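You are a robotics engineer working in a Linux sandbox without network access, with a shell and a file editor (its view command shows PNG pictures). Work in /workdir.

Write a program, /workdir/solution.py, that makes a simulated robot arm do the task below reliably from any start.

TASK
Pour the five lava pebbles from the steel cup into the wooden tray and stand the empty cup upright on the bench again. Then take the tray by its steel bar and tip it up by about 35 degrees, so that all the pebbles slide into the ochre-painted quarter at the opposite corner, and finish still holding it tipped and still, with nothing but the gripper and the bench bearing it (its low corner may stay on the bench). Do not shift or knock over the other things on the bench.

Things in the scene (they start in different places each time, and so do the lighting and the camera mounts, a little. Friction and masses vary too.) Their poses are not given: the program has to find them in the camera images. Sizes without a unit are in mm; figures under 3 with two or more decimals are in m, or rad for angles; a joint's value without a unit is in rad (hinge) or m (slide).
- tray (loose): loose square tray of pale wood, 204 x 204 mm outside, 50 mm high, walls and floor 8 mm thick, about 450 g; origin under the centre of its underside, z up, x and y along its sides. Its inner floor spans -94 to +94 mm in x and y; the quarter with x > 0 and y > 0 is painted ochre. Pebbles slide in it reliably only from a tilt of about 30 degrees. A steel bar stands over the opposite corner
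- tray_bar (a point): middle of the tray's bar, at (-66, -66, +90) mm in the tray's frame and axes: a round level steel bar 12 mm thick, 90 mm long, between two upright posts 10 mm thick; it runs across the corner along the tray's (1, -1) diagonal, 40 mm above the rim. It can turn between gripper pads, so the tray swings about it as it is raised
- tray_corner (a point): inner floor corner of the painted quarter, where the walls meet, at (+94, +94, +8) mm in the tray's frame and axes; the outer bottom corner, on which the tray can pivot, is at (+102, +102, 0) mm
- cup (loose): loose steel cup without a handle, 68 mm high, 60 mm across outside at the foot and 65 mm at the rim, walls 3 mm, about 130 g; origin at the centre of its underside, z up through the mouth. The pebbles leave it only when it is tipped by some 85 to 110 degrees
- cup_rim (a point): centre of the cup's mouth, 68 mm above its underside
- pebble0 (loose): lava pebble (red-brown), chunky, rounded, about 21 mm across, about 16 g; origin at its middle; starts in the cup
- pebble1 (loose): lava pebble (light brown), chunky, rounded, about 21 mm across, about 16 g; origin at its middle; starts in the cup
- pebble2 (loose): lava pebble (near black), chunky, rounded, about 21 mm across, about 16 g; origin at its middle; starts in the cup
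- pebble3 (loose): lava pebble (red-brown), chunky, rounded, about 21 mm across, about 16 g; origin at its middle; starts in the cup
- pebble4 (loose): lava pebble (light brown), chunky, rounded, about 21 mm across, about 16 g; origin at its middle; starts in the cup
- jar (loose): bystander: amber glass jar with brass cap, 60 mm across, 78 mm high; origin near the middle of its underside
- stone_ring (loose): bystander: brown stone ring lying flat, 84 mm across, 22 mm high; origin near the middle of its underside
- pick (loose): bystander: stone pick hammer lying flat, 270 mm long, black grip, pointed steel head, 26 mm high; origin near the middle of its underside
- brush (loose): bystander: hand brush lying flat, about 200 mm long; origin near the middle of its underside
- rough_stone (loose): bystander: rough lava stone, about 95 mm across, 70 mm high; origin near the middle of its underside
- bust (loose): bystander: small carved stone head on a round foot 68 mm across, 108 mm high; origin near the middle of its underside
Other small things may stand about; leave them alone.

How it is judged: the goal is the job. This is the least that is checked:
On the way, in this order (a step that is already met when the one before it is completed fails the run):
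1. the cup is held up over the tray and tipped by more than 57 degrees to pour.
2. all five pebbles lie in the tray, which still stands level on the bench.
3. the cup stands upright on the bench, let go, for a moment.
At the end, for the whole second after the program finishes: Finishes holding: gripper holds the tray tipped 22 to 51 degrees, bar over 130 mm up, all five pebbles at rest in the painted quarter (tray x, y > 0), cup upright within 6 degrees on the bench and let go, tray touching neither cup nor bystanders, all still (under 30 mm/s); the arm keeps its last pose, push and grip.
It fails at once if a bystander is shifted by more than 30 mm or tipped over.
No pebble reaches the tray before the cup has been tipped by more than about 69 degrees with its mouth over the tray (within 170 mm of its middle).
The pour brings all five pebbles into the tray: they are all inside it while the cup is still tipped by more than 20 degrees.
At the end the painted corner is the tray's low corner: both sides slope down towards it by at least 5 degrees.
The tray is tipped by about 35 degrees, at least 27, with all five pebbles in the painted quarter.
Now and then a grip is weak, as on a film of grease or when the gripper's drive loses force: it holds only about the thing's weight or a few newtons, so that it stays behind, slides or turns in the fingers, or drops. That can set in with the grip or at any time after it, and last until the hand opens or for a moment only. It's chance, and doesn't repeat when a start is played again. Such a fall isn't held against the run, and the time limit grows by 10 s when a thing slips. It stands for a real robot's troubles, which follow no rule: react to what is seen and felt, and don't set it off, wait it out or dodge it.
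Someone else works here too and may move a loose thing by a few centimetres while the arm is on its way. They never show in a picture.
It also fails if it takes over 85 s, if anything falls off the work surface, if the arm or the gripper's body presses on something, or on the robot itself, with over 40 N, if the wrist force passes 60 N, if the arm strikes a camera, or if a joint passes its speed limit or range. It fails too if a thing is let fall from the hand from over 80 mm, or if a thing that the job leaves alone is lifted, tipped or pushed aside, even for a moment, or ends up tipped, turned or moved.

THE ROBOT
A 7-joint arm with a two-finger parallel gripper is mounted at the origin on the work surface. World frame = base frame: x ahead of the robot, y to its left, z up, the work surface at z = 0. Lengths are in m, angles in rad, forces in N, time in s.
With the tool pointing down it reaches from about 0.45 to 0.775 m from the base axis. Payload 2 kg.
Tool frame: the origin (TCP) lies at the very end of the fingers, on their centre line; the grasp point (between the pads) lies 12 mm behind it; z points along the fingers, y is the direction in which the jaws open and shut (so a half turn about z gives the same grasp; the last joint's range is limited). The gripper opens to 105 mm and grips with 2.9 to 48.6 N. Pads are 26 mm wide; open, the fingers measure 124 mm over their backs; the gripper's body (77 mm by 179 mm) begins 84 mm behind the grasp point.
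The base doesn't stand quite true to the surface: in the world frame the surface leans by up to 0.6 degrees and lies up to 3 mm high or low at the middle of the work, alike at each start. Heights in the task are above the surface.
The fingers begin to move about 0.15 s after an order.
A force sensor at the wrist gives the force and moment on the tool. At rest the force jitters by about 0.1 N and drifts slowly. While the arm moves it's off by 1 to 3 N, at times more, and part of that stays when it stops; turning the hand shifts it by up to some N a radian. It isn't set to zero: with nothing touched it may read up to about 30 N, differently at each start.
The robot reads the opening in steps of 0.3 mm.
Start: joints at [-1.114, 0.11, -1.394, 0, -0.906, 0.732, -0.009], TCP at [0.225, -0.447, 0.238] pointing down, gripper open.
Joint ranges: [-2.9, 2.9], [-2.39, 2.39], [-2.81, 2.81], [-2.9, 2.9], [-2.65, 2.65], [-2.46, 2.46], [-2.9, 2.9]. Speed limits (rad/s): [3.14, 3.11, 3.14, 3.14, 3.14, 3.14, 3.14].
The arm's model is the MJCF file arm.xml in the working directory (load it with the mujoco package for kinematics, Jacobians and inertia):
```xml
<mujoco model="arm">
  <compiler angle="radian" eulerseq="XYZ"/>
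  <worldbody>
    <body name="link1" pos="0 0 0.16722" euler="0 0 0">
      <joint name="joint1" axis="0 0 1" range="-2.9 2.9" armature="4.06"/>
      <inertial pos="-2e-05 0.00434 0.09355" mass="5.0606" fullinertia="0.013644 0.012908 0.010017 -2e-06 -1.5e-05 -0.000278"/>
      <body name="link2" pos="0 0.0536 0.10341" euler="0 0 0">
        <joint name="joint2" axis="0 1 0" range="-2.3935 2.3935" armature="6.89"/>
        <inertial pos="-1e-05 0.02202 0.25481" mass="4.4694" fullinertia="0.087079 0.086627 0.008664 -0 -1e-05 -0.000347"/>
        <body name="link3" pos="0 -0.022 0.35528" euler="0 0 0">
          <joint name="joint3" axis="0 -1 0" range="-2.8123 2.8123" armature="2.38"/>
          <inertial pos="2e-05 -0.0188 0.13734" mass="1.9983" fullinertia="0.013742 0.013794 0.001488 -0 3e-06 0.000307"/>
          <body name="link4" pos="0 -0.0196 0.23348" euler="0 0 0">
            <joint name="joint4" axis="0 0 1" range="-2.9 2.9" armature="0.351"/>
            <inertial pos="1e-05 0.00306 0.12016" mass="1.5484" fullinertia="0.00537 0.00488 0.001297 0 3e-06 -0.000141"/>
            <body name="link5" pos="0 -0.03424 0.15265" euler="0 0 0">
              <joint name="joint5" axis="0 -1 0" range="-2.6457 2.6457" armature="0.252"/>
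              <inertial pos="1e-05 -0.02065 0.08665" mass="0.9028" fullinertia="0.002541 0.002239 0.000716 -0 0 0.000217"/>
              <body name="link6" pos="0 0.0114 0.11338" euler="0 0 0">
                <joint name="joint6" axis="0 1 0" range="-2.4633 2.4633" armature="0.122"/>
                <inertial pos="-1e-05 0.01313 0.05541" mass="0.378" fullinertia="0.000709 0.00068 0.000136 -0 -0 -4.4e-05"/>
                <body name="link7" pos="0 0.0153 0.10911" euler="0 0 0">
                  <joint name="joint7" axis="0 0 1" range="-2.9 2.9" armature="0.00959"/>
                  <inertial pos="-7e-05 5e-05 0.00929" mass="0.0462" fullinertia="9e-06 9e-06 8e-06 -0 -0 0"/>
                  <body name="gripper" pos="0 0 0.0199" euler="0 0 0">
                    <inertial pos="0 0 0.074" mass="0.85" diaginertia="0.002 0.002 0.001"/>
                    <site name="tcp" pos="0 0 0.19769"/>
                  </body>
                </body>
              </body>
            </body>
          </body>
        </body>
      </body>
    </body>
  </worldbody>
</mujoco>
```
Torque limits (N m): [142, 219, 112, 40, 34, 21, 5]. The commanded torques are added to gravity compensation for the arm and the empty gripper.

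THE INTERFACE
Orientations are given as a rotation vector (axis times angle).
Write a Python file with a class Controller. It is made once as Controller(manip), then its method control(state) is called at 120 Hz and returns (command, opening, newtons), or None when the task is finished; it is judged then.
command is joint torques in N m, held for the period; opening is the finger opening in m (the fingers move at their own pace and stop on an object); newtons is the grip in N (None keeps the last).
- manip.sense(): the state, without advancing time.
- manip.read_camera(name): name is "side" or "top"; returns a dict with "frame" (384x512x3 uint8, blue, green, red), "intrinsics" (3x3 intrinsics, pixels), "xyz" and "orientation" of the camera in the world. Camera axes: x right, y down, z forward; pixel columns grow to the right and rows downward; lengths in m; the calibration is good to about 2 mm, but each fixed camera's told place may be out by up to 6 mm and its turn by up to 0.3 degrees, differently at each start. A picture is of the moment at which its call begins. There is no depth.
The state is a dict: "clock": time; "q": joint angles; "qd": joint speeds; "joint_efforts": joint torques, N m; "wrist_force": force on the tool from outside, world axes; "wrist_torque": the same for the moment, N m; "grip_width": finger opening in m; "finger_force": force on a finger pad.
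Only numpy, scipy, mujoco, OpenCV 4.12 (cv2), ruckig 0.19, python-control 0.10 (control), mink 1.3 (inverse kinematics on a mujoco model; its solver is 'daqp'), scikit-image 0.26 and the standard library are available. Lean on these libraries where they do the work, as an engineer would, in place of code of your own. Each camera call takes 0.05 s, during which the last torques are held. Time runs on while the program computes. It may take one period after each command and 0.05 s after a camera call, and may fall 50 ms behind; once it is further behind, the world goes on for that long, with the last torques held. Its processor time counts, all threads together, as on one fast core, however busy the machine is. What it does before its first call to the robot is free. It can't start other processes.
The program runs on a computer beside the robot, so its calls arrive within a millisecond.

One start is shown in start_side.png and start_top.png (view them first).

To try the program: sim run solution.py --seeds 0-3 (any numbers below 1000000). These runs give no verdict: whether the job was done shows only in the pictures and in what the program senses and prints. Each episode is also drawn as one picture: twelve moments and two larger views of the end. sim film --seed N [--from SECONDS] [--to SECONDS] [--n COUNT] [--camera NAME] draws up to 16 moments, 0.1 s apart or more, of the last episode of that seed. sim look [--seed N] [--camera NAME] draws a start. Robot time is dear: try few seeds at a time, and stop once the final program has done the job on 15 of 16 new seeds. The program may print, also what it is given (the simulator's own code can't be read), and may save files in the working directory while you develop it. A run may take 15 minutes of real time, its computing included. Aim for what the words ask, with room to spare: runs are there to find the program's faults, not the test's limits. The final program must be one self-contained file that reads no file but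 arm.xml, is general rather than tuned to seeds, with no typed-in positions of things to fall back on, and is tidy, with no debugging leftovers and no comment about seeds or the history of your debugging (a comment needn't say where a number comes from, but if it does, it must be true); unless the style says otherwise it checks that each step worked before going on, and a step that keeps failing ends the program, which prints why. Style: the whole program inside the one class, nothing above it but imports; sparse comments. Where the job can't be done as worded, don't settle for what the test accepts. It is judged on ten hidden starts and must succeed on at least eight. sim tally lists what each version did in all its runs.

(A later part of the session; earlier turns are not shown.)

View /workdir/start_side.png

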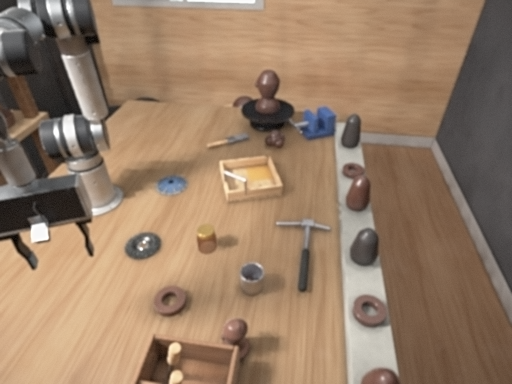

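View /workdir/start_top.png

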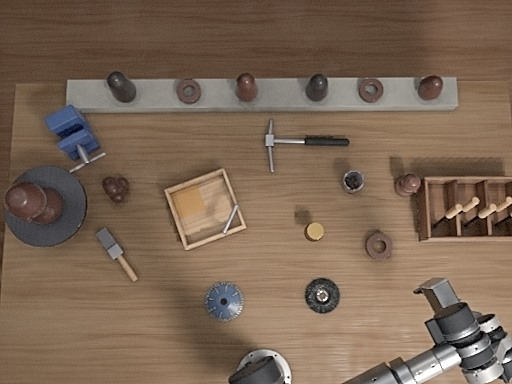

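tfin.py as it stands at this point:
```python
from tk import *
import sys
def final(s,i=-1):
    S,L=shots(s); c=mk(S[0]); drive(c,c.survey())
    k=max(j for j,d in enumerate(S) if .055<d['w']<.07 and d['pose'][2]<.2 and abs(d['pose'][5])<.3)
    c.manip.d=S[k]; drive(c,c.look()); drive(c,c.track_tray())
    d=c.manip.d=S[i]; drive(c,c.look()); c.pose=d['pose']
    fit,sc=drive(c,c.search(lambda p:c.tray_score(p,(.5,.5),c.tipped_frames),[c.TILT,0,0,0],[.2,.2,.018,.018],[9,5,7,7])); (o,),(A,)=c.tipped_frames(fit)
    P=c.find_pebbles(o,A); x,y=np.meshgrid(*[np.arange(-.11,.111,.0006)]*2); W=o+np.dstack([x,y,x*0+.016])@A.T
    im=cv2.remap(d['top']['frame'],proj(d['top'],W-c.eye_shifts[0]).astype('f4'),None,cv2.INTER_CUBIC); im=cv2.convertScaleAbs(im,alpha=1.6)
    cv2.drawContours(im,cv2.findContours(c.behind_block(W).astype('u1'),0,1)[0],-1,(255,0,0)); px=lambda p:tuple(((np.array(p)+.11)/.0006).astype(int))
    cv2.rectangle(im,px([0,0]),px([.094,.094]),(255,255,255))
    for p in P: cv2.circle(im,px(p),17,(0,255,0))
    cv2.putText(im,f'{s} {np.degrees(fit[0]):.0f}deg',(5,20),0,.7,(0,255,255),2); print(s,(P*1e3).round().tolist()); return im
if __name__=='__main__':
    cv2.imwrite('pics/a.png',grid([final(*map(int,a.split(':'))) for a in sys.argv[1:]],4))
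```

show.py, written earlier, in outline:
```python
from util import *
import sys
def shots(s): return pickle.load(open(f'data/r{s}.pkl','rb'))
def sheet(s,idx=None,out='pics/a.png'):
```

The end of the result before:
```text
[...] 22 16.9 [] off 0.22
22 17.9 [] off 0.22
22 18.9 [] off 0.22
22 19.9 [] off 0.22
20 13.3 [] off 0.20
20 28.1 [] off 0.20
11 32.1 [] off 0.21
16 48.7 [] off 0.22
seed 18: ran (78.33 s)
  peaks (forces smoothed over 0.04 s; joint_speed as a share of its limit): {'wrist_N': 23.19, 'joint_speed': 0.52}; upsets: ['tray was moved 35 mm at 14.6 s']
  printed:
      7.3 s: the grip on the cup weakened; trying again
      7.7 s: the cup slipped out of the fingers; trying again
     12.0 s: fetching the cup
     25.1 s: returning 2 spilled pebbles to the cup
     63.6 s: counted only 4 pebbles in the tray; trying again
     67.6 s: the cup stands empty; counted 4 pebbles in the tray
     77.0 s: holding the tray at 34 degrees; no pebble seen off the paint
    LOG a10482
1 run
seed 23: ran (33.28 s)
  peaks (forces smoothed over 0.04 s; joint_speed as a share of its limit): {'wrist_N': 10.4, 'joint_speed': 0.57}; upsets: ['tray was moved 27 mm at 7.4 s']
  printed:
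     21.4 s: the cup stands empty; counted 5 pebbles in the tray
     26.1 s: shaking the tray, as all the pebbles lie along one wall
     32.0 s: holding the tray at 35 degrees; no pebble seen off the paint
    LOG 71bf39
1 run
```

```bash
cd /workdir; python tfin.py 18 23; python - <<'E'
from show import *
S,L=shots(18); d=min(S,key=lambda d:abs(d['t']-67.2)); a=cv2.imread('pics/a.png')[:,:740]
b=cv2.resize(d['top']['frame'][130:253,130:400],None,fx=3,fy=3,interpolation=cv2.INTER_CUBIC)
cv2.imwrite('pics/a.png',np.hstack([a[:369],b[:369]]))
E
cat solution.py
```

View /workdir/pics/a.png

```text
18 []
23 [[-68.0, -2.0], [4.0, -64.0]]
import itertools

import cv2
import mink
import mujoco
import numpy as np
import ruckig
from scipy.interpolate import BSpline, CubicSpline
from scipy.spatial.transform import Rotation


class Controller:
    """Pours the pebbles, stands the cup down, then tips the tray by its bar.

    The job is a generator that advances by one control period at each yield.
    A hand pose is (grasp point x, y, z, heading, lean, pitch).
    """

    class Setback(Exception):
        """A step did not work out and may be tried again."""

    DT = 1 / 120
    BANDWIDTH = 28.0
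    DRY_FRICTION = np.array([6.5, 10.0, 5.5, 2.1, 1.3, 1.0, 0.2])
    VISCOUS_FRICTION = np.array([5.0, 6.0, 4.5, 1.0, 0.1, 0.4, 0.18])
    GRIP_FORCE, OPEN, PAD_DEPTH = 40.0, 0.105, 0.012
    BLOCK = (-0.064, -0.016, -0.11), (-0.02, 0.016, -0.088)
    UP, PITCH = np.eye(6)[[2, 5]]
    LUM, WARM, GREEN = range(3)
    CUP_HEIGHT = 0.068
    BAR = np.array([-0.066, -0.066, 0.090])
    PIVOT = np.array([0.102, 0.102, 0.0])
    TILT, ROCK_TILT = np.radians([35, 41])
    TRIES, LAST_RETRY = 6, 66.0

    def __init__(self, manip):
        self.manip = manip
        self.model = mujoco.MjModel.from_xml_path("arm.xml")
        self.model.opt.gravity[:] = 0
        self.data = mujoco.MjData(self.model)
        self.config = mink.Configuration(self.model)
        self.reach = mink.FrameTask("tcp", "site", 1.0, 0.3, lm_damping=0.05)
        self.posture = mink.PostureTask(self.model, 3e-3 * np.array([0, 1, 1, 1, 1, 1, 0]))
        self.limits = [mink.ConfigurationLimit(self.model, min_distance_from_limits=0.12)]
        self.integral = np.zeros(7)
        self.eye_shifts = np.zeros((2, 3))
        self.opening = self.OPEN
        self.ref = self.held = self.home = None
        self.job = self.run()

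    def control(self, state):
        self.state = state
        if self.ref is None:
            self.ref = np.array([state["q"], np.zeros(7), np.zeros(7)])
            self.posture.set_target(state["q"])
            self.pose = self.park = self.pose_of(state["q"])
        try:
            next(self.job)
        except StopIteration:
            return None
        return self.torque(), self.opening, self.GRIP_FORCE

    # ---- arm

    def torque(self):
        (q_ref, qd_ref, qdd_ref), w = self.ref, self.BANDWIDTH
        error = q_ref - self.state["q"]
        self.integral = np.clip(self.integral + 4 * error * self.DT, -0.02, 0.02)
        self.data.qpos[:], self.data.qvel[:] = self.state["q"], qd_ref
        self.data.qacc[:] = qdd_ref + w * w * (error + self.integral) + 1.6 * w * (qd_ref - self.state["qd"])
        mujoco.mj_inverse(self.model, self.data)
        return self.data.qfrc_inverse + self.DRY_FRICTION * np.tanh(qd_ref / 0.02) + self.VISCOUS_FRICTION * qd_ref

    @staticmethod
    def axes(pose):
        return Rotation.from_euler("ZXY", pose[3:] * [1, 1, -1]).as_matrix() * [-1, 1, -1]

    @staticmethod
    def angles(axes):
        return Rotation.from_matrix(axes * [-1, 1, -1]).as_euler("ZXY") * [1, 1, -1]

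    def backed(self, pose, distance):
        return pose - distance * np.r_[self.axes(pose)[:, 2], 0, 0, 0]

    def within_reach(self, pose):
        """Whether joint 6 is near enough to the shoulder for the elbow to stay bent."""
        return np.linalg.norm(self.backed(pose, 0.315)[:3] - [0, 0, 0.27]) < 0.83

    def pose_of(self, q):
        self.config.update(q)
        tcp = self.config.get_transform_frame_to_world("tcp", "site")
        return self.backed(np.r_[tcp.translation(), self.angles(tcp.rotation().as_matrix())], self.PAD_DEPTH)

    def solve(self, pose, q):
        self.config.update(q)
        self.reach.set_target(mink.SE3.from_rotation_and_translation(
            mink.SO3.from_matrix(self.axes(pose)), self.backed(pose, -self.PAD_DEPTH)[:3]))
        for _ in range(4):
            step = mink.solve_ik(self.config, [self.reach, self.posture], 1.0, "daqp", limits=self.limits)
            self.config.integrate_inplace(step, 1.0)
        if np.linalg.norm(self.reach.compute_error(self.config)) > 0.008:
            raise self.Setback("the path is out of reach")
        return self.config.q.copy()

    def plan(self, poses, speed, spin):
        """Hand and joint splines that round off the given poses, and the timing along them."""
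        keys, degree = np.array([self.pose, *poses]), min(2, len(poses))
        knots = np.r_[np.zeros(degree), np.linspace(0, 1, len(keys) - degree + 1), np.ones(degree)]
        dense = BSpline(knots, keys, degree)(np.linspace(0, 1, 200))
        steps = np.diff(dense, axis=0) / np.repeat([speed, spin], 3)
        arc = np.r_[0, np.cumsum(np.linalg.norm(steps, axis=1) + 1e-6)]
        path = CubicSpline(arc, dense)
        stations = np.linspace(0, arc[-1], int(np.clip(arc[-1] / 0.08, 3, 30)))
        joints = [self.ref[0]]
        for station in stations[1:]:
            joints.append(self.solve(path(station), joints[-1]))
            if len(joints) % 4 == 0:
                yield
        spline = CubicSpline(stations, joints)
        order, timing = ruckig.InputParameter(1), ruckig.Trajectory(1)
        order.current_position, order.target_position = [0.0], [arc[-1]]
        order.max_velocity = [1.8 / max(1.8, np.abs(spline(arc, 1)).max())]
        order.max_acceleration, order.max_jerk = [2.5], [15.0]
        ruckig.Ruckig(1).calculate(order, timing)
        yield
        return path, spline, timing

    def move(self, *poses, speed=0.3, spin=1.2, stop=None):
        """Returns True at the end of the path, or False after braking because `stop` said so."""
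        path, spline, timing = yield from self.plan(poses, speed, spin)

        def follow(s, v, a):
            self.ref = np.array([spline(s), spline(s, 1) * v, spline(s, 2) * v * v + spline(s, 1) * a])
            self.pose = path(s)

        start = self.state["clock"]
        while True:
            t = self.state["clock"] - start
            (s,), (v,), (a,) = timing.at_time(min(t, timing.duration))
            follow(s, v, a)
            if t >= timing.duration:
                return True
            if self.dropped() or (stop and stop()):
                break
            yield
        for v in np.linspace(v, 0, int(0.25 * np.abs(self.ref[1]).max() / self.DT) + 1, endpoint=False):
            s = min(s + v * self.DT, path.x[-1])
            follow(s, v, 0)
            yield
        follow(s, 0, 0)
        self.check_hold()
        return False

    def feel(self, *poses, speed, force):
        """Moves until the wrist force changes by `force`; returns True on contact."""
        yield from self.wait(0.1)
        rest = self.state["wrist_force"].copy()
        return not (yield from self.move(
            *poses, speed=speed, stop=lambda: np.linalg.norm(self.state["wrist_force"] - rest) > force))

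    def travel(self, pose):
        overhead = [np.r_[p[:2], max(self.pose[2], pose[2], 0.2), p[3:]] for p in (self.pose, pose)]
        yield from self.move(*overhead, pose, speed=0.4, spin=1.5)

    def wait(self, seconds):
        end = self.state["clock"] + seconds
        while self.state["clock"] < end:
            yield

    # ---- gripper

    def grip(self, opening):
        self.opening = opening
        yield from self.wait(0.3)
        for _ in range(20):
            width = self.state["grip_width"]
            yield from self.wait(0.1)
            if abs(self.state["grip_width"] - width) < 0.0005:
                break

    def approach(self, grasp):
        if (yield from self.feel(self.backed(grasp, 0.055), grasp, speed=0.11, force=8)):
            raise self.Setback("touched something on the way to a grasp")

    def take(self, name, narrowest, widest):
        yield from self.grip(0.0)
        width = self.state["grip_width"]
        if not narrowest < width < widest:
            raise self.Setback(f"the fingers did not close on the {name} ({width * 1000:.0f} mm)")
        self.held, self.held_width = name, width

    def weak(self):
        return self.state["finger_force"] < 0.88 * self.GRIP_FORCE

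    def dropped(self):
        return self.held and self.state["grip_width"] < self.held_width - 0.006

    def check_hold(self):
        if self.dropped():
            name, self.held = self.held, None
            raise self.Setback(f"the {name} slipped out of the fingers")

    # ---- images

    def look(self):
        yield from self.wait(0.15)
        self.views = []
        for name, shift in zip(("top", "side"), self.eye_shifts):
            self.views.append(self.digest(self.manip.read_camera(name), shift))
            yield from self.wait(0.03)

    @staticmethod
    def digest(shot, shift):
        """Log brightness and two colour ratios that shadows hardly change, all zero on bare bench."""
        log = np.log(cv2.GaussianBlur(shot["frame"].astype(np.float32), (0, 0), 0.6) + 4)
        image = cv2.transform(log, np.array([[0.3, 0.4, 0.3], [-1, 0, 1], [-0.45, 1, -0.55]]))
        image -= np.median(image[100:320:4, 130:380:4], axis=(0, 1))
        matrix = shot["intrinsics"] @ Rotation.from_rotvec(shot["orientation"]).as_matrix().T
        return {"image": image, "matrix": matrix.astype(np.float32), "eye": shot["xyz"] + shift}

    @staticmethod
    def sample(view, points):
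        """Image channels at world points of shape (n, m, 3)."""
        rays = (points - view["eye"]).astype(np.float32) @ view["matrix"].T
        return cv2.remap(view["image"], rays[..., :2] / rays[..., 2:], None, cv2.INTER_LINEAR)

    @staticmethod
    def workspace(z):
        x, y = np.meshgrid(np.arange(0.25, 0.86, 0.004), np.arange(-0.6, 0.6, 0.004), indexing="ij")
        return np.dstack([x, y, np.full_like(x, z)])

    def contrast(self, view, probes, origins, axes):
        """For each pose of a thing, how well its pairs of (higher, lower) points differ as expected."""
        total = 0
        for high, low, channel, weight in probes:
            points = origins[:, None] + np.vstack([high, low]) @ axes.transpose(0, 2, 1)
            values = self.sample(view, points)[..., channel]
            gaps = (values[:, :len(high)] - values[:, len(high):]) / (0.25, 0.2, 0.04)[channel]
            total = total + weight * np.tanh(gaps).mean(axis=1)
        return total / sum(probe[3] for probe in probes)

    @staticmethod
    def search(score, centre, spans, counts, levels=4):
        """Coarse-to-fine grid search; returns the best parameters and their score."""
        centre, spans = np.array(centre, float), np.array(spans, float)
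        for _ in range(levels):
            grid = centre + spans * np.array(list(itertools.product(*(np.linspace(-1, 1, n) for n in counts))))
            scores = []
            for chunk in np.array_split(grid, len(grid) // 200 + 1):
                scores.extend(score(chunk))
                yield
            centre = grid[np.argmax(scores)]
            spans, counts = 2 * spans / (np.array(counts) - 1), [5] * len(counts)
        return centre, max(scores)

    # ---- seeing the tray

    @staticmethod
    def level_frames(params):
        """Origins and axes of the level tray, for rows of (x, y, yaw)."""
        params = np.atleast_2d(params)
        return params * [1, 1, 0], Rotation.from_rotvec(params[:, 2:] * [0, 0, 1]).as_matrix()

    def tray_frame(self):
        (origin,), (axes,) = self.level_frames(self.tray)
        return origin, axes

    def tipped_frames(self, params):
        """The same for the tray on its pivot, for rows of (tilt, swing of the slope off the diagonal, dx, dy)."""
        tilt, swing, dx, dy = np.atleast_2d(params).T
        origin, level = self.tray_frame()
        hinge = self.tray[2] + 0.75 * np.pi + swing
        axes = Rotation.from_rotvec(np.c_[np.cos(hinge), np.sin(hinge), 0 * hinge] * tilt[:, None]).as_matrix() @ level
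        return origin + np.c_[dx, dy, 0 * dx] + (level - axes) @ self.PIVOT, axes

    def tray_probes(self, view, origin, axes):
        top, eye = view is self.views[0], (view["eye"] - origin) @ axes
        gap = 0.0035 if top else 0.006
        outer, inner = [], []
        for normal in np.array([[1, 0, 0], [0, 1, 0], [-1, 0, 0], [0, -1, 0]]):
            rim = np.outer(np.linspace(-0.09, 0.09, 9), [-normal[1], normal[0], 0]) + [0, 0, 0.05]
            wall_shows = eye @ normal > 0.102 + (0.3 * eye[2] if top else 0)
            outline = rim * [1, 1, 0] if wall_shows else rim
            outer.append([outline + (0.102 + side) * normal for side in (-gap, gap)])
            inner.append([rim + (0.094 + side) * normal for side in (gap, -gap)])
        outer, inner = np.concatenate(outer, axis=1), np.concatenate(inner, axis=1)
        border = [np.linspace([side, 0.012, 0.008], [side, 0.075, 0.008], 5) for side in (0.007, -0.007)]
        paint = [np.vstack([line, line[:, [1, 0, 2]]]) for line in border]
        bar = np.tile(self.BAR + np.outer(np.linspace(-0.024, 0.024, 5), [1, -1, 0]), (2, 1))
        beside = bar + np.outer(np.repeat([0.009, -0.009], 5), [1, 1, 0])
        probes = [(*outer, self.LUM, 2), (*outer, self.GREEN, 1), (*paint, self.WARM, 1), (beside, bar, self.WARM, 0.7)]
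        return probes + [(*inner, self.LUM, 1.5)] if top else probes

    def tray_score(self, params, weights=(0.7, 0.3), frames=None):
        origins, axes = (frames or self.level_frames)(params)
        middle = len(origins) // 2
        return sum(weight * self.contrast(view, self.tray_probes(view, origins[middle], axes[middle]), origins, axes)
                   for view, weight in zip(self.views, weights) if weight)

    def find_tray(self):
        """Starts from the painted quarter and tries every yaw about it."""
        grid = self.workspace(0.008)
        image = self.sample(self.views[0], grid)
        paint = np.minimum(image[..., self.WARM] / 0.2, image[..., self.GREEN] / 0.04).clip(0, 1)
        patch = grid.reshape(-1, 3)[cv2.GaussianBlur(paint, (0, 0), 8).argmax()]

        def about_patch(params):
            return params - self.level_frames(params)[1] @ [0.047, 0.047, 0]

        rough, _ = yield from self.search(lambda p: self.tray_score(about_patch(p), (1, 0)),
                                          [*patch[:2], np.arctan2(patch[1], patch[0]) + np.pi / 4],
                                          [0.012, 0.012, np.pi], [5, 5, 73], 2)
        self.tray = about_patch(rough)[0]
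        yield from self.track_tray()

    def track_tray(self):
        tray, score = yield from self.search(self.tray_score, self.tray, [0.06, 0.06, 0.36], [17, 17, 13])
        if score < 0.25:
            raise self.Setback("cannot see the tray")
        self.tray = tray

    def behind_block(self, points):
        """Which points the dark block on the side of the gripper hides from the top camera."""
        axes = self.axes(self.pose)
        eye, local = (self.views[0]["eye"] - self.pose[:3]) @ axes, (points - self.pose[:3]) @ axes
        near, far = [(np.array(corner) - eye) / (local - eye) for corner in self.BLOCK]
        return np.minimum(near, far).max(axis=-1) < np.maximum(near, far).min(axis=-1)
< truncated lines 330-439 >
...f.LUM] / 0.2, lack[..., self.GREEN] / 0.015 + (lack[..., self.LUM] > 0.65))

    def spilled_pebbles(self, cup):
        """Dark spots on what was free bench at the start, other than those already tried."""
        xy, spots = self.workspace(0.01)[..., :2], self.dark_spots()
        origin, axes = self.tray_frame()
        new = (spots > 1.15) & ~self.off_limits & (spots == cv2.dilate(spots, np.ones((7, 7))))
        new &= np.abs((xy - origin[:2]) @ axes[:2, :2]).max(axis=-1) > 0.108
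        return xy[new & (np.linalg.norm(xy - cup, axis=-1) > 0.05)]

    def tall_things(self):
        """Places where both cameras see something behind a point 70 mm up."""
        grid = self.workspace(0.07)
        tall = self.other_things(self.views[0], grid) & self.other_things(self.views[1], grid)
        # Flat things leave only slivers.
        solid = (cv2.GaussianBlur(tall.astype(np.float32), (0, 0), 5) > 0.52).astype(np.uint8)
        return grid[tall & cv2.dilate(solid, np.ones((13, 13))) > 0][:, :2]

    def obstacles_near(self, xy):
        near = self.bystanders[np.linalg.norm(self.bystanders - xy, axis=1) < 0.25][::2]
        along, edge, height = np.linspace(-0.1, 0.1, 26), np.full(26, 0.098), np.full(26, 0.05)
        rim = [np.c_[(*pair, height)] for pair in ((along, edge), (along, -edge), (edge, along), (-edge, along))]
        bar = self.BAR + np.outer(np.linspace(-0.036, 0.036, 15), [1, -1, 0])
        origin, axes = self.tray_frame()
        return np.vstack([origin + np.vstack([*rim, bar]) @ axes.T,
                          *(np.c_[near, np.full(len(near), z)] for z in (0.04, 0.08, 0.11))])

    def free_grasp(self, xy, height, turns, pitches):
        """The first-listed turn and pitch, unless another keeps fingers and body further from other things."""
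        obstacles = self.obstacles_near(xy)
        boxes = [([0, 0, -0.036], [0.013, self.opening / 2 + 0.01, 0.048]), ([0, 0, -0.144], [0.0385, 0.09, 0.06])]
        options = []
        for pitch in pitches:
            for turn in turns:
                heading = np.arctan2(xy[1], xy[0]) + np.radians(turn)
                pose = np.r_[xy, self.ground(xy) + height, heading, 0, np.radians(pitch)]
                local = (obstacles - pose[:3]) @ self.axes(pose)
                gap = min(np.linalg.norm((np.abs(local - mid) - half).clip(0), axis=1).min() for mid, half in boxes)
                options.append((min(gap, 0.045) - 1e-4 * (abs(turn - turns[0]) + abs(pitch - pitches[0])), pose))
            yield
        return max(options, key=lambda option: option[0])[1]

    # ---- the cup

    def pick_cup(self, cup):
        """A slanted grasp, so that the hand stays above the tray when the cup is tipped away from it."""
        for _ in range(3):
            grasp = yield from self.free_grasp(cup, 0.033, [65, *range(35, 101, 5)], [40])
            yield from self.travel(self.backed(grasp, 0.1))
            yield from self.look()
            cup = yield from self.track_cup(cup)
            if np.linalg.norm(cup - grasp[:2]) < 0.012:
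                break
        self.stand = np.r_[cup, grasp[2:]]
        yield from self.approach(self.stand)
        yield from self.take("cup", 0.058, 0.068)

    def aloft(self, pose):
        """Where the held cup is upright and high enough to pass over the tray's bar."""
        return np.r_[pose[:2], self.stand[2] + 0.115, pose[3], self.stand[4:]]

    def pour_pose(self):
        """Over the tray, facing round the base so that the arm can turn the hand right over."""
        heading = np.arctan2(self.tray[1], self.tray[0]) + np.radians(95)
        origin, axes = self.tray_frame()
        ahead, left = np.array([[np.cos(heading), np.sin(heading), 0], [-np.sin(heading), np.cos(heading), 0]])
        aside = np.clip(left @ axes @ [0.05, 0.05, 0], -0.03, 0.03)
        return np.r_[origin + (0.005 - abs(aside)) * ahead + aside * left + [0, 0, 0.1], heading, self.stand[4:]]

    def pour(self):
        here, there = self.aloft(self.pose), self.aloft(self.pour_pose())
        if not (yield from self.move(here, (here + there) / 2, there, stop=self.weak)):
            raise self.Setback("the grip on the cup weakened")
        yield from self.look()
        yield from self.track_tray()
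        pose = self.pour_pose()
        yield from self.move(pose - np.radians(18) * self.PITCH, pose - np.radians(75) * self.PITCH)
        yield from self.move(pose - np.radians(120) * self.PITCH + 0.008 * self.UP, spin=0.55)
        yield from self.wait(0.4)

    def stand_cup(self):
        hover = self.stand + 0.035 * self.UP
        if np.linalg.norm(self.pose[:2] - self.stand[:2]) > 0.02:
            here, there = self.aloft(self.pose), self.aloft(self.stand)
            yield from self.move(here, (here + there) / 2, there, hover, spin=1.5)
        elif self.pose[2] > hover[2]:
            yield from self.move(hover)
        yield from self.feel(self.stand - 0.012 * self.UP, speed=0.03, force=4.5)
        self.held = None
        yield from self.grip(self.OPEN)
        yield from self.move(self.backed(self.pose, 0.1), speed=0.2)
        yield from self.look()

    def fetch_cup(self, cup):
        """Brings a cup that landed upright somewhere else back to its place."""
        self.opening = 0.088
        grasp = yield from self.free_grasp(cup, 0.045, [0, *range(-90, 91, 10)], [0, -25, 25])
        self.stand = yield from self.free_grasp(self.home, 0.045, [65, *range(-90, 91, 10)], np.degrees(grasp[5:]))
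        yield from self.travel(self.backed(grasp, 0.08))
        yield from self.approach(grasp)
        yield from self.take("cup", 0.058, 0.068)
        origin, axes = self.tray_frame()
        if self.ground(cup) and np.linalg.norm(cup - (origin + axes @ self.BAR)[:2]) < 0.06:
            yield from self.feel(np.r_[origin[:2], grasp[2:]] + 0.003 * self.UP, speed=0.08, force=12)
        yield from self.stand_cup()

    def return_pebble(self, pebble, cup):
        self.off_limits |= np.linalg.norm(self.workspace(0)[..., :2] - pebble, axis=-1) < 0.007
        self.opening = 0.045
        grasp = yield from self.free_grasp(pebble, 0.017, [0, *range(-90, 91, 15)], [0])
        yield from self.travel(grasp + 0.07 * self.UP)
        yield from self.approach(grasp + 0.012 * self.UP)
        yield from self.feel(grasp - 0.012 * self.UP, speed=0.03, force=4.5)
        yield from self.move(self.pose + 0.004 * self.UP, speed=0.03)
        yield from self.take("pebble", 0.014, 0.028)
        yield from self.travel(np.r_[cup, self.CUP_HEIGHT + 0.016, grasp[3:]])
        self.held = None
        yield from self.grip(0.034)

    def tidy_up(self):
        """After a mishap, gets the cup back to its place and spilled pebbles back into it."""
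        for _ in range(4):
            yield from self.track_tray()
            cup = yield from self.find_cup()
            spilled = self.spilled_pebbles(cup)
            if np.linalg.norm(cup - self.home) > 0.07:
                self.say("fetching the cup")
                yield from self.fetch_cup(cup)
            elif len(spilled):
                self.say(f"returning {len(spilled)} spilled pebbles to the cup")
                for pebble in spilled:
                    yield from self.return_pebble(pebble, cup)
            else:
                return
            self.opening = self.OPEN
            yield from self.travel(self.park)
            yield from self.look()
        raise self.Setback("the cup or a pebble is still out of place")

    def empty_cup(self):
        if self.home is None:
            yield from self.survey()
        elif np.allclose(self.pose, self.park):
            yield from self.tidy_up()
        cup = yield from self.find_cup()
        if not (yield from self.cup_is_empty(cup)):
            yield from self.pick_cup(cup)
            yield from self.pour()
            yield from self.stand_cup()
            cup = yield from self.track_cup(self.stand[:2])
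            if not (yield from self.cup_is_empty(cup)):
                raise self.Setback("pebbles are left in the cup")
        yield from self.track_tray()
        count = len(self.find_pebbles(*self.tray_frame()))
        # Five in a clump can look like four, which will do once the bench has been searched from the parked pose.
        if count < (4 if np.allclose(self.pose, self.park) else 5):
            raise self.Setback(f"counted only {count} pebbles in the tray")
        self.say(f"the cup stands empty; counted {count} pebbles in the tray")

    # ---- the tray

    def tipped_pose(self, grasp, tilt, swing):
        """The hand turned as one with the tray about its low corner."""
        (origin, level), ((tipped_origin,), (axes,)) = self.tray_frame(), self.tipped_frames([tilt, swing, 0, 0])
        turn = axes @ level.T
        return np.r_[tipped_origin + turn @ (grasp[:3] - origin), self.angles(turn @ self.axes(grasp))]

    def bar_grasp(self):
        """Pitched so that the top camera will see both low walls, and leaning no more than reach demands."""
        origin, axes = self.tray_frame()
        for lean in np.radians([0, 7, 14, 21]):
            grasp = self.backed(np.r_[origin + axes @ self.BAR, self.tray[2] - np.pi / 4, lean, np.radians(12)], -0.003)
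            if all(self.within_reach(self.tipped_pose(grasp, self.ROCK_TILT, swing)) for swing in (-0.3, 0.3)):
                break
        return grasp

    def pick_bar(self):
        self.opening = 0.065
        for _ in range(3):
            planned = self.bar_grasp()
            yield from self.travel(self.backed(planned, 0.07))
            yield from self.look()
            yield from self.track_tray()
            if np.linalg.norm(self.bar_grasp()[:3] - planned[:3]) < 0.012:
                break
        self.grasp, self.slope = self.bar_grasp(), np.zeros(2)
        yield from self.approach(self.grasp)
        yield from self.take("bar", 0.009, 0.015)

    def tip_to(self, tilt, swing):
        slopes = np.linspace(self.slope if self.slope[0] else [0, swing], [tilt, swing], 9)
        poses = [self.tipped_pose(self.grasp, *slope) for slope in slopes]
        done = yield from self.move(*poses[1:], speed=0.11, spin=0.8, stop=self.weak if tilt else None)
        self.slope = slopes[np.linalg.norm(poses - self.pose, axis=1).argmin()]
        if not done:
            raise self.Setback("the grip on the bar weakened")

    def gather(self, pebbles, tilt):
        """Lets the floor slope from the pebbles towards the painted corner, then squares it to the diagonal."""
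        way = self.PIVOT[:2] - pebbles.mean(axis=0) if len(pebbles) else np.ones(2)
        swing = np.clip(np.arctan2(way[1], way[0]) - np.pi / 4, -0.55, 0.55)
        while abs(swing) > 0.05 and not self.within_reach(self.tipped_pose(self.grasp, tilt, swing)):
            swing *= 0.8
        yield from self.tip_to(tilt, swing)
        yield from self.wait(0.3)
        yield from self.tip_to(self.TILT, 0.0)

    def shake_off_wall(self, wall):
        """Five pebbles in single file along a wall barely fit the quarter; this knocks them out of line."""
        yield from self.tip_to(np.radians(16), -0.35 if wall else 0.35)
        rest = self.ref[0]
        half = (self.solve(self.pose - 0.026 * np.r_[self.tray_frame()[1][:, wall], 0, 0, 0], rest) - rest) / 2
        w, start = 2 * np.pi * 3, self.state["clock"]
        while (phase := w * (self.state["clock"] - start)) < 4 * np.pi:
            self.ref = np.array([rest + half * (1 - np.cos(phase)), half * w * np.sin(phase), half * w * w * np.cos(phase)])
            yield
        self.ref = np.array([rest, np.zeros(7), np.zeros(7)])

    def inspect_tray(self):
        """Checks the tilt; returns it, and the pebbles seen along the low walls."""
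        yield from self.wait(0.5)
        yield from self.look()
        fit, _ = yield from self.search(lambda p: self.tray_score(p, (0.5, 0.5), self.tipped_frames),
                                        [self.TILT, 0, 0, 0], [0.2, 0.2, 0.018, 0.018], [9, 5, 7, 7])
        (origin,), (axes,) = self.tipped_frames(fit)
        pebbles = self.find_pebbles(origin, axes)
        self.check_hold()
        if self.weak():
            raise self.Setback("the grip on the bar weakened")
        if abs(fit[0] - self.TILT) > np.radians(5) or abs(fit[1]) > np.radians(15):
            raise self.Setback(f"the tray hangs wrongly (tilt and swing {np.degrees(fit[:2]).round()} degrees)")
        return fit[0], pebbles[pebbles.max(axis=1) > 0.05]

    def tip_tray(self):
        yield from self.track_tray()
        pebbles = self.find_pebbles(*self.tray_frame())
        yield from self.pick_bar()
        if len(pebbles) and pebbles.min(axis=0).max() > 0.065:
            self.say("shaking the tray, as all the pebbles lie along one wall")
            yield from self.shake_off_wall(pebbles.min(axis=0).argmax())
        yield from self.gather(pebbles, self.TILT)
        for shakes_left in (2, 1, 0):
            tilt, pebbles = yield from self.inspect_tray()
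            strays = pebbles[pebbles.min(axis=1) < (0.015 if shakes_left else 0.003)]
            if not len(strays):
                self.say(f"holding the tray at {np.degrees(tilt):.0f} degrees; no pebble seen off the paint")
                return
            if not shakes_left:
                raise self.Setback("pebbles stay outside the painted quarter")
            self.say(f"shaking the tray for a pebble at {(1000 * strays[0]).round()} mm")
            yield from self.shake_off_wall(strays[0].argmax())
            yield from self.gather(strays[:1], self.ROCK_TILT)

    # ---- the job

    def say(self, text):
        print(f"{self.state['clock']:5.1f} s: {text}")

    def recover(self):
        """Puts down whatever is still held, or else takes the arm out of the cameras' way, and looks again."""
        if self.held == "cup":
            yield from self.stand_cup()
            return
        if self.held == "bar":
            yield from self.tip_to(0.0, self.slope[1])
            self.held = None
            yield from self.grip(0.065)
            yield from self.move(self.backed(self.pose, 0.07), speed=0.2)
        else:
            self.held = None
            yield from self.grip(min(self.OPEN, self.state["grip_width"] + 0.03))
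            yield from self.travel(self.park)
            self.opening = self.OPEN
        yield from self.look()

    def run(self):
        for step in (self.empty_cup, self.tip_tray):
            for attempt in itertools.count(1):
                try:
                    if attempt > 1:
                        yield from self.recover()
                    yield from step()
                    break
                except self.Setback as setback:
                    if attempt == self.TRIES or self.state["clock"] > self.LAST_RETRY:
                        self.say(f"giving up: {setback}")
                        return
                    self.say(f"{setback}; trying again")
```

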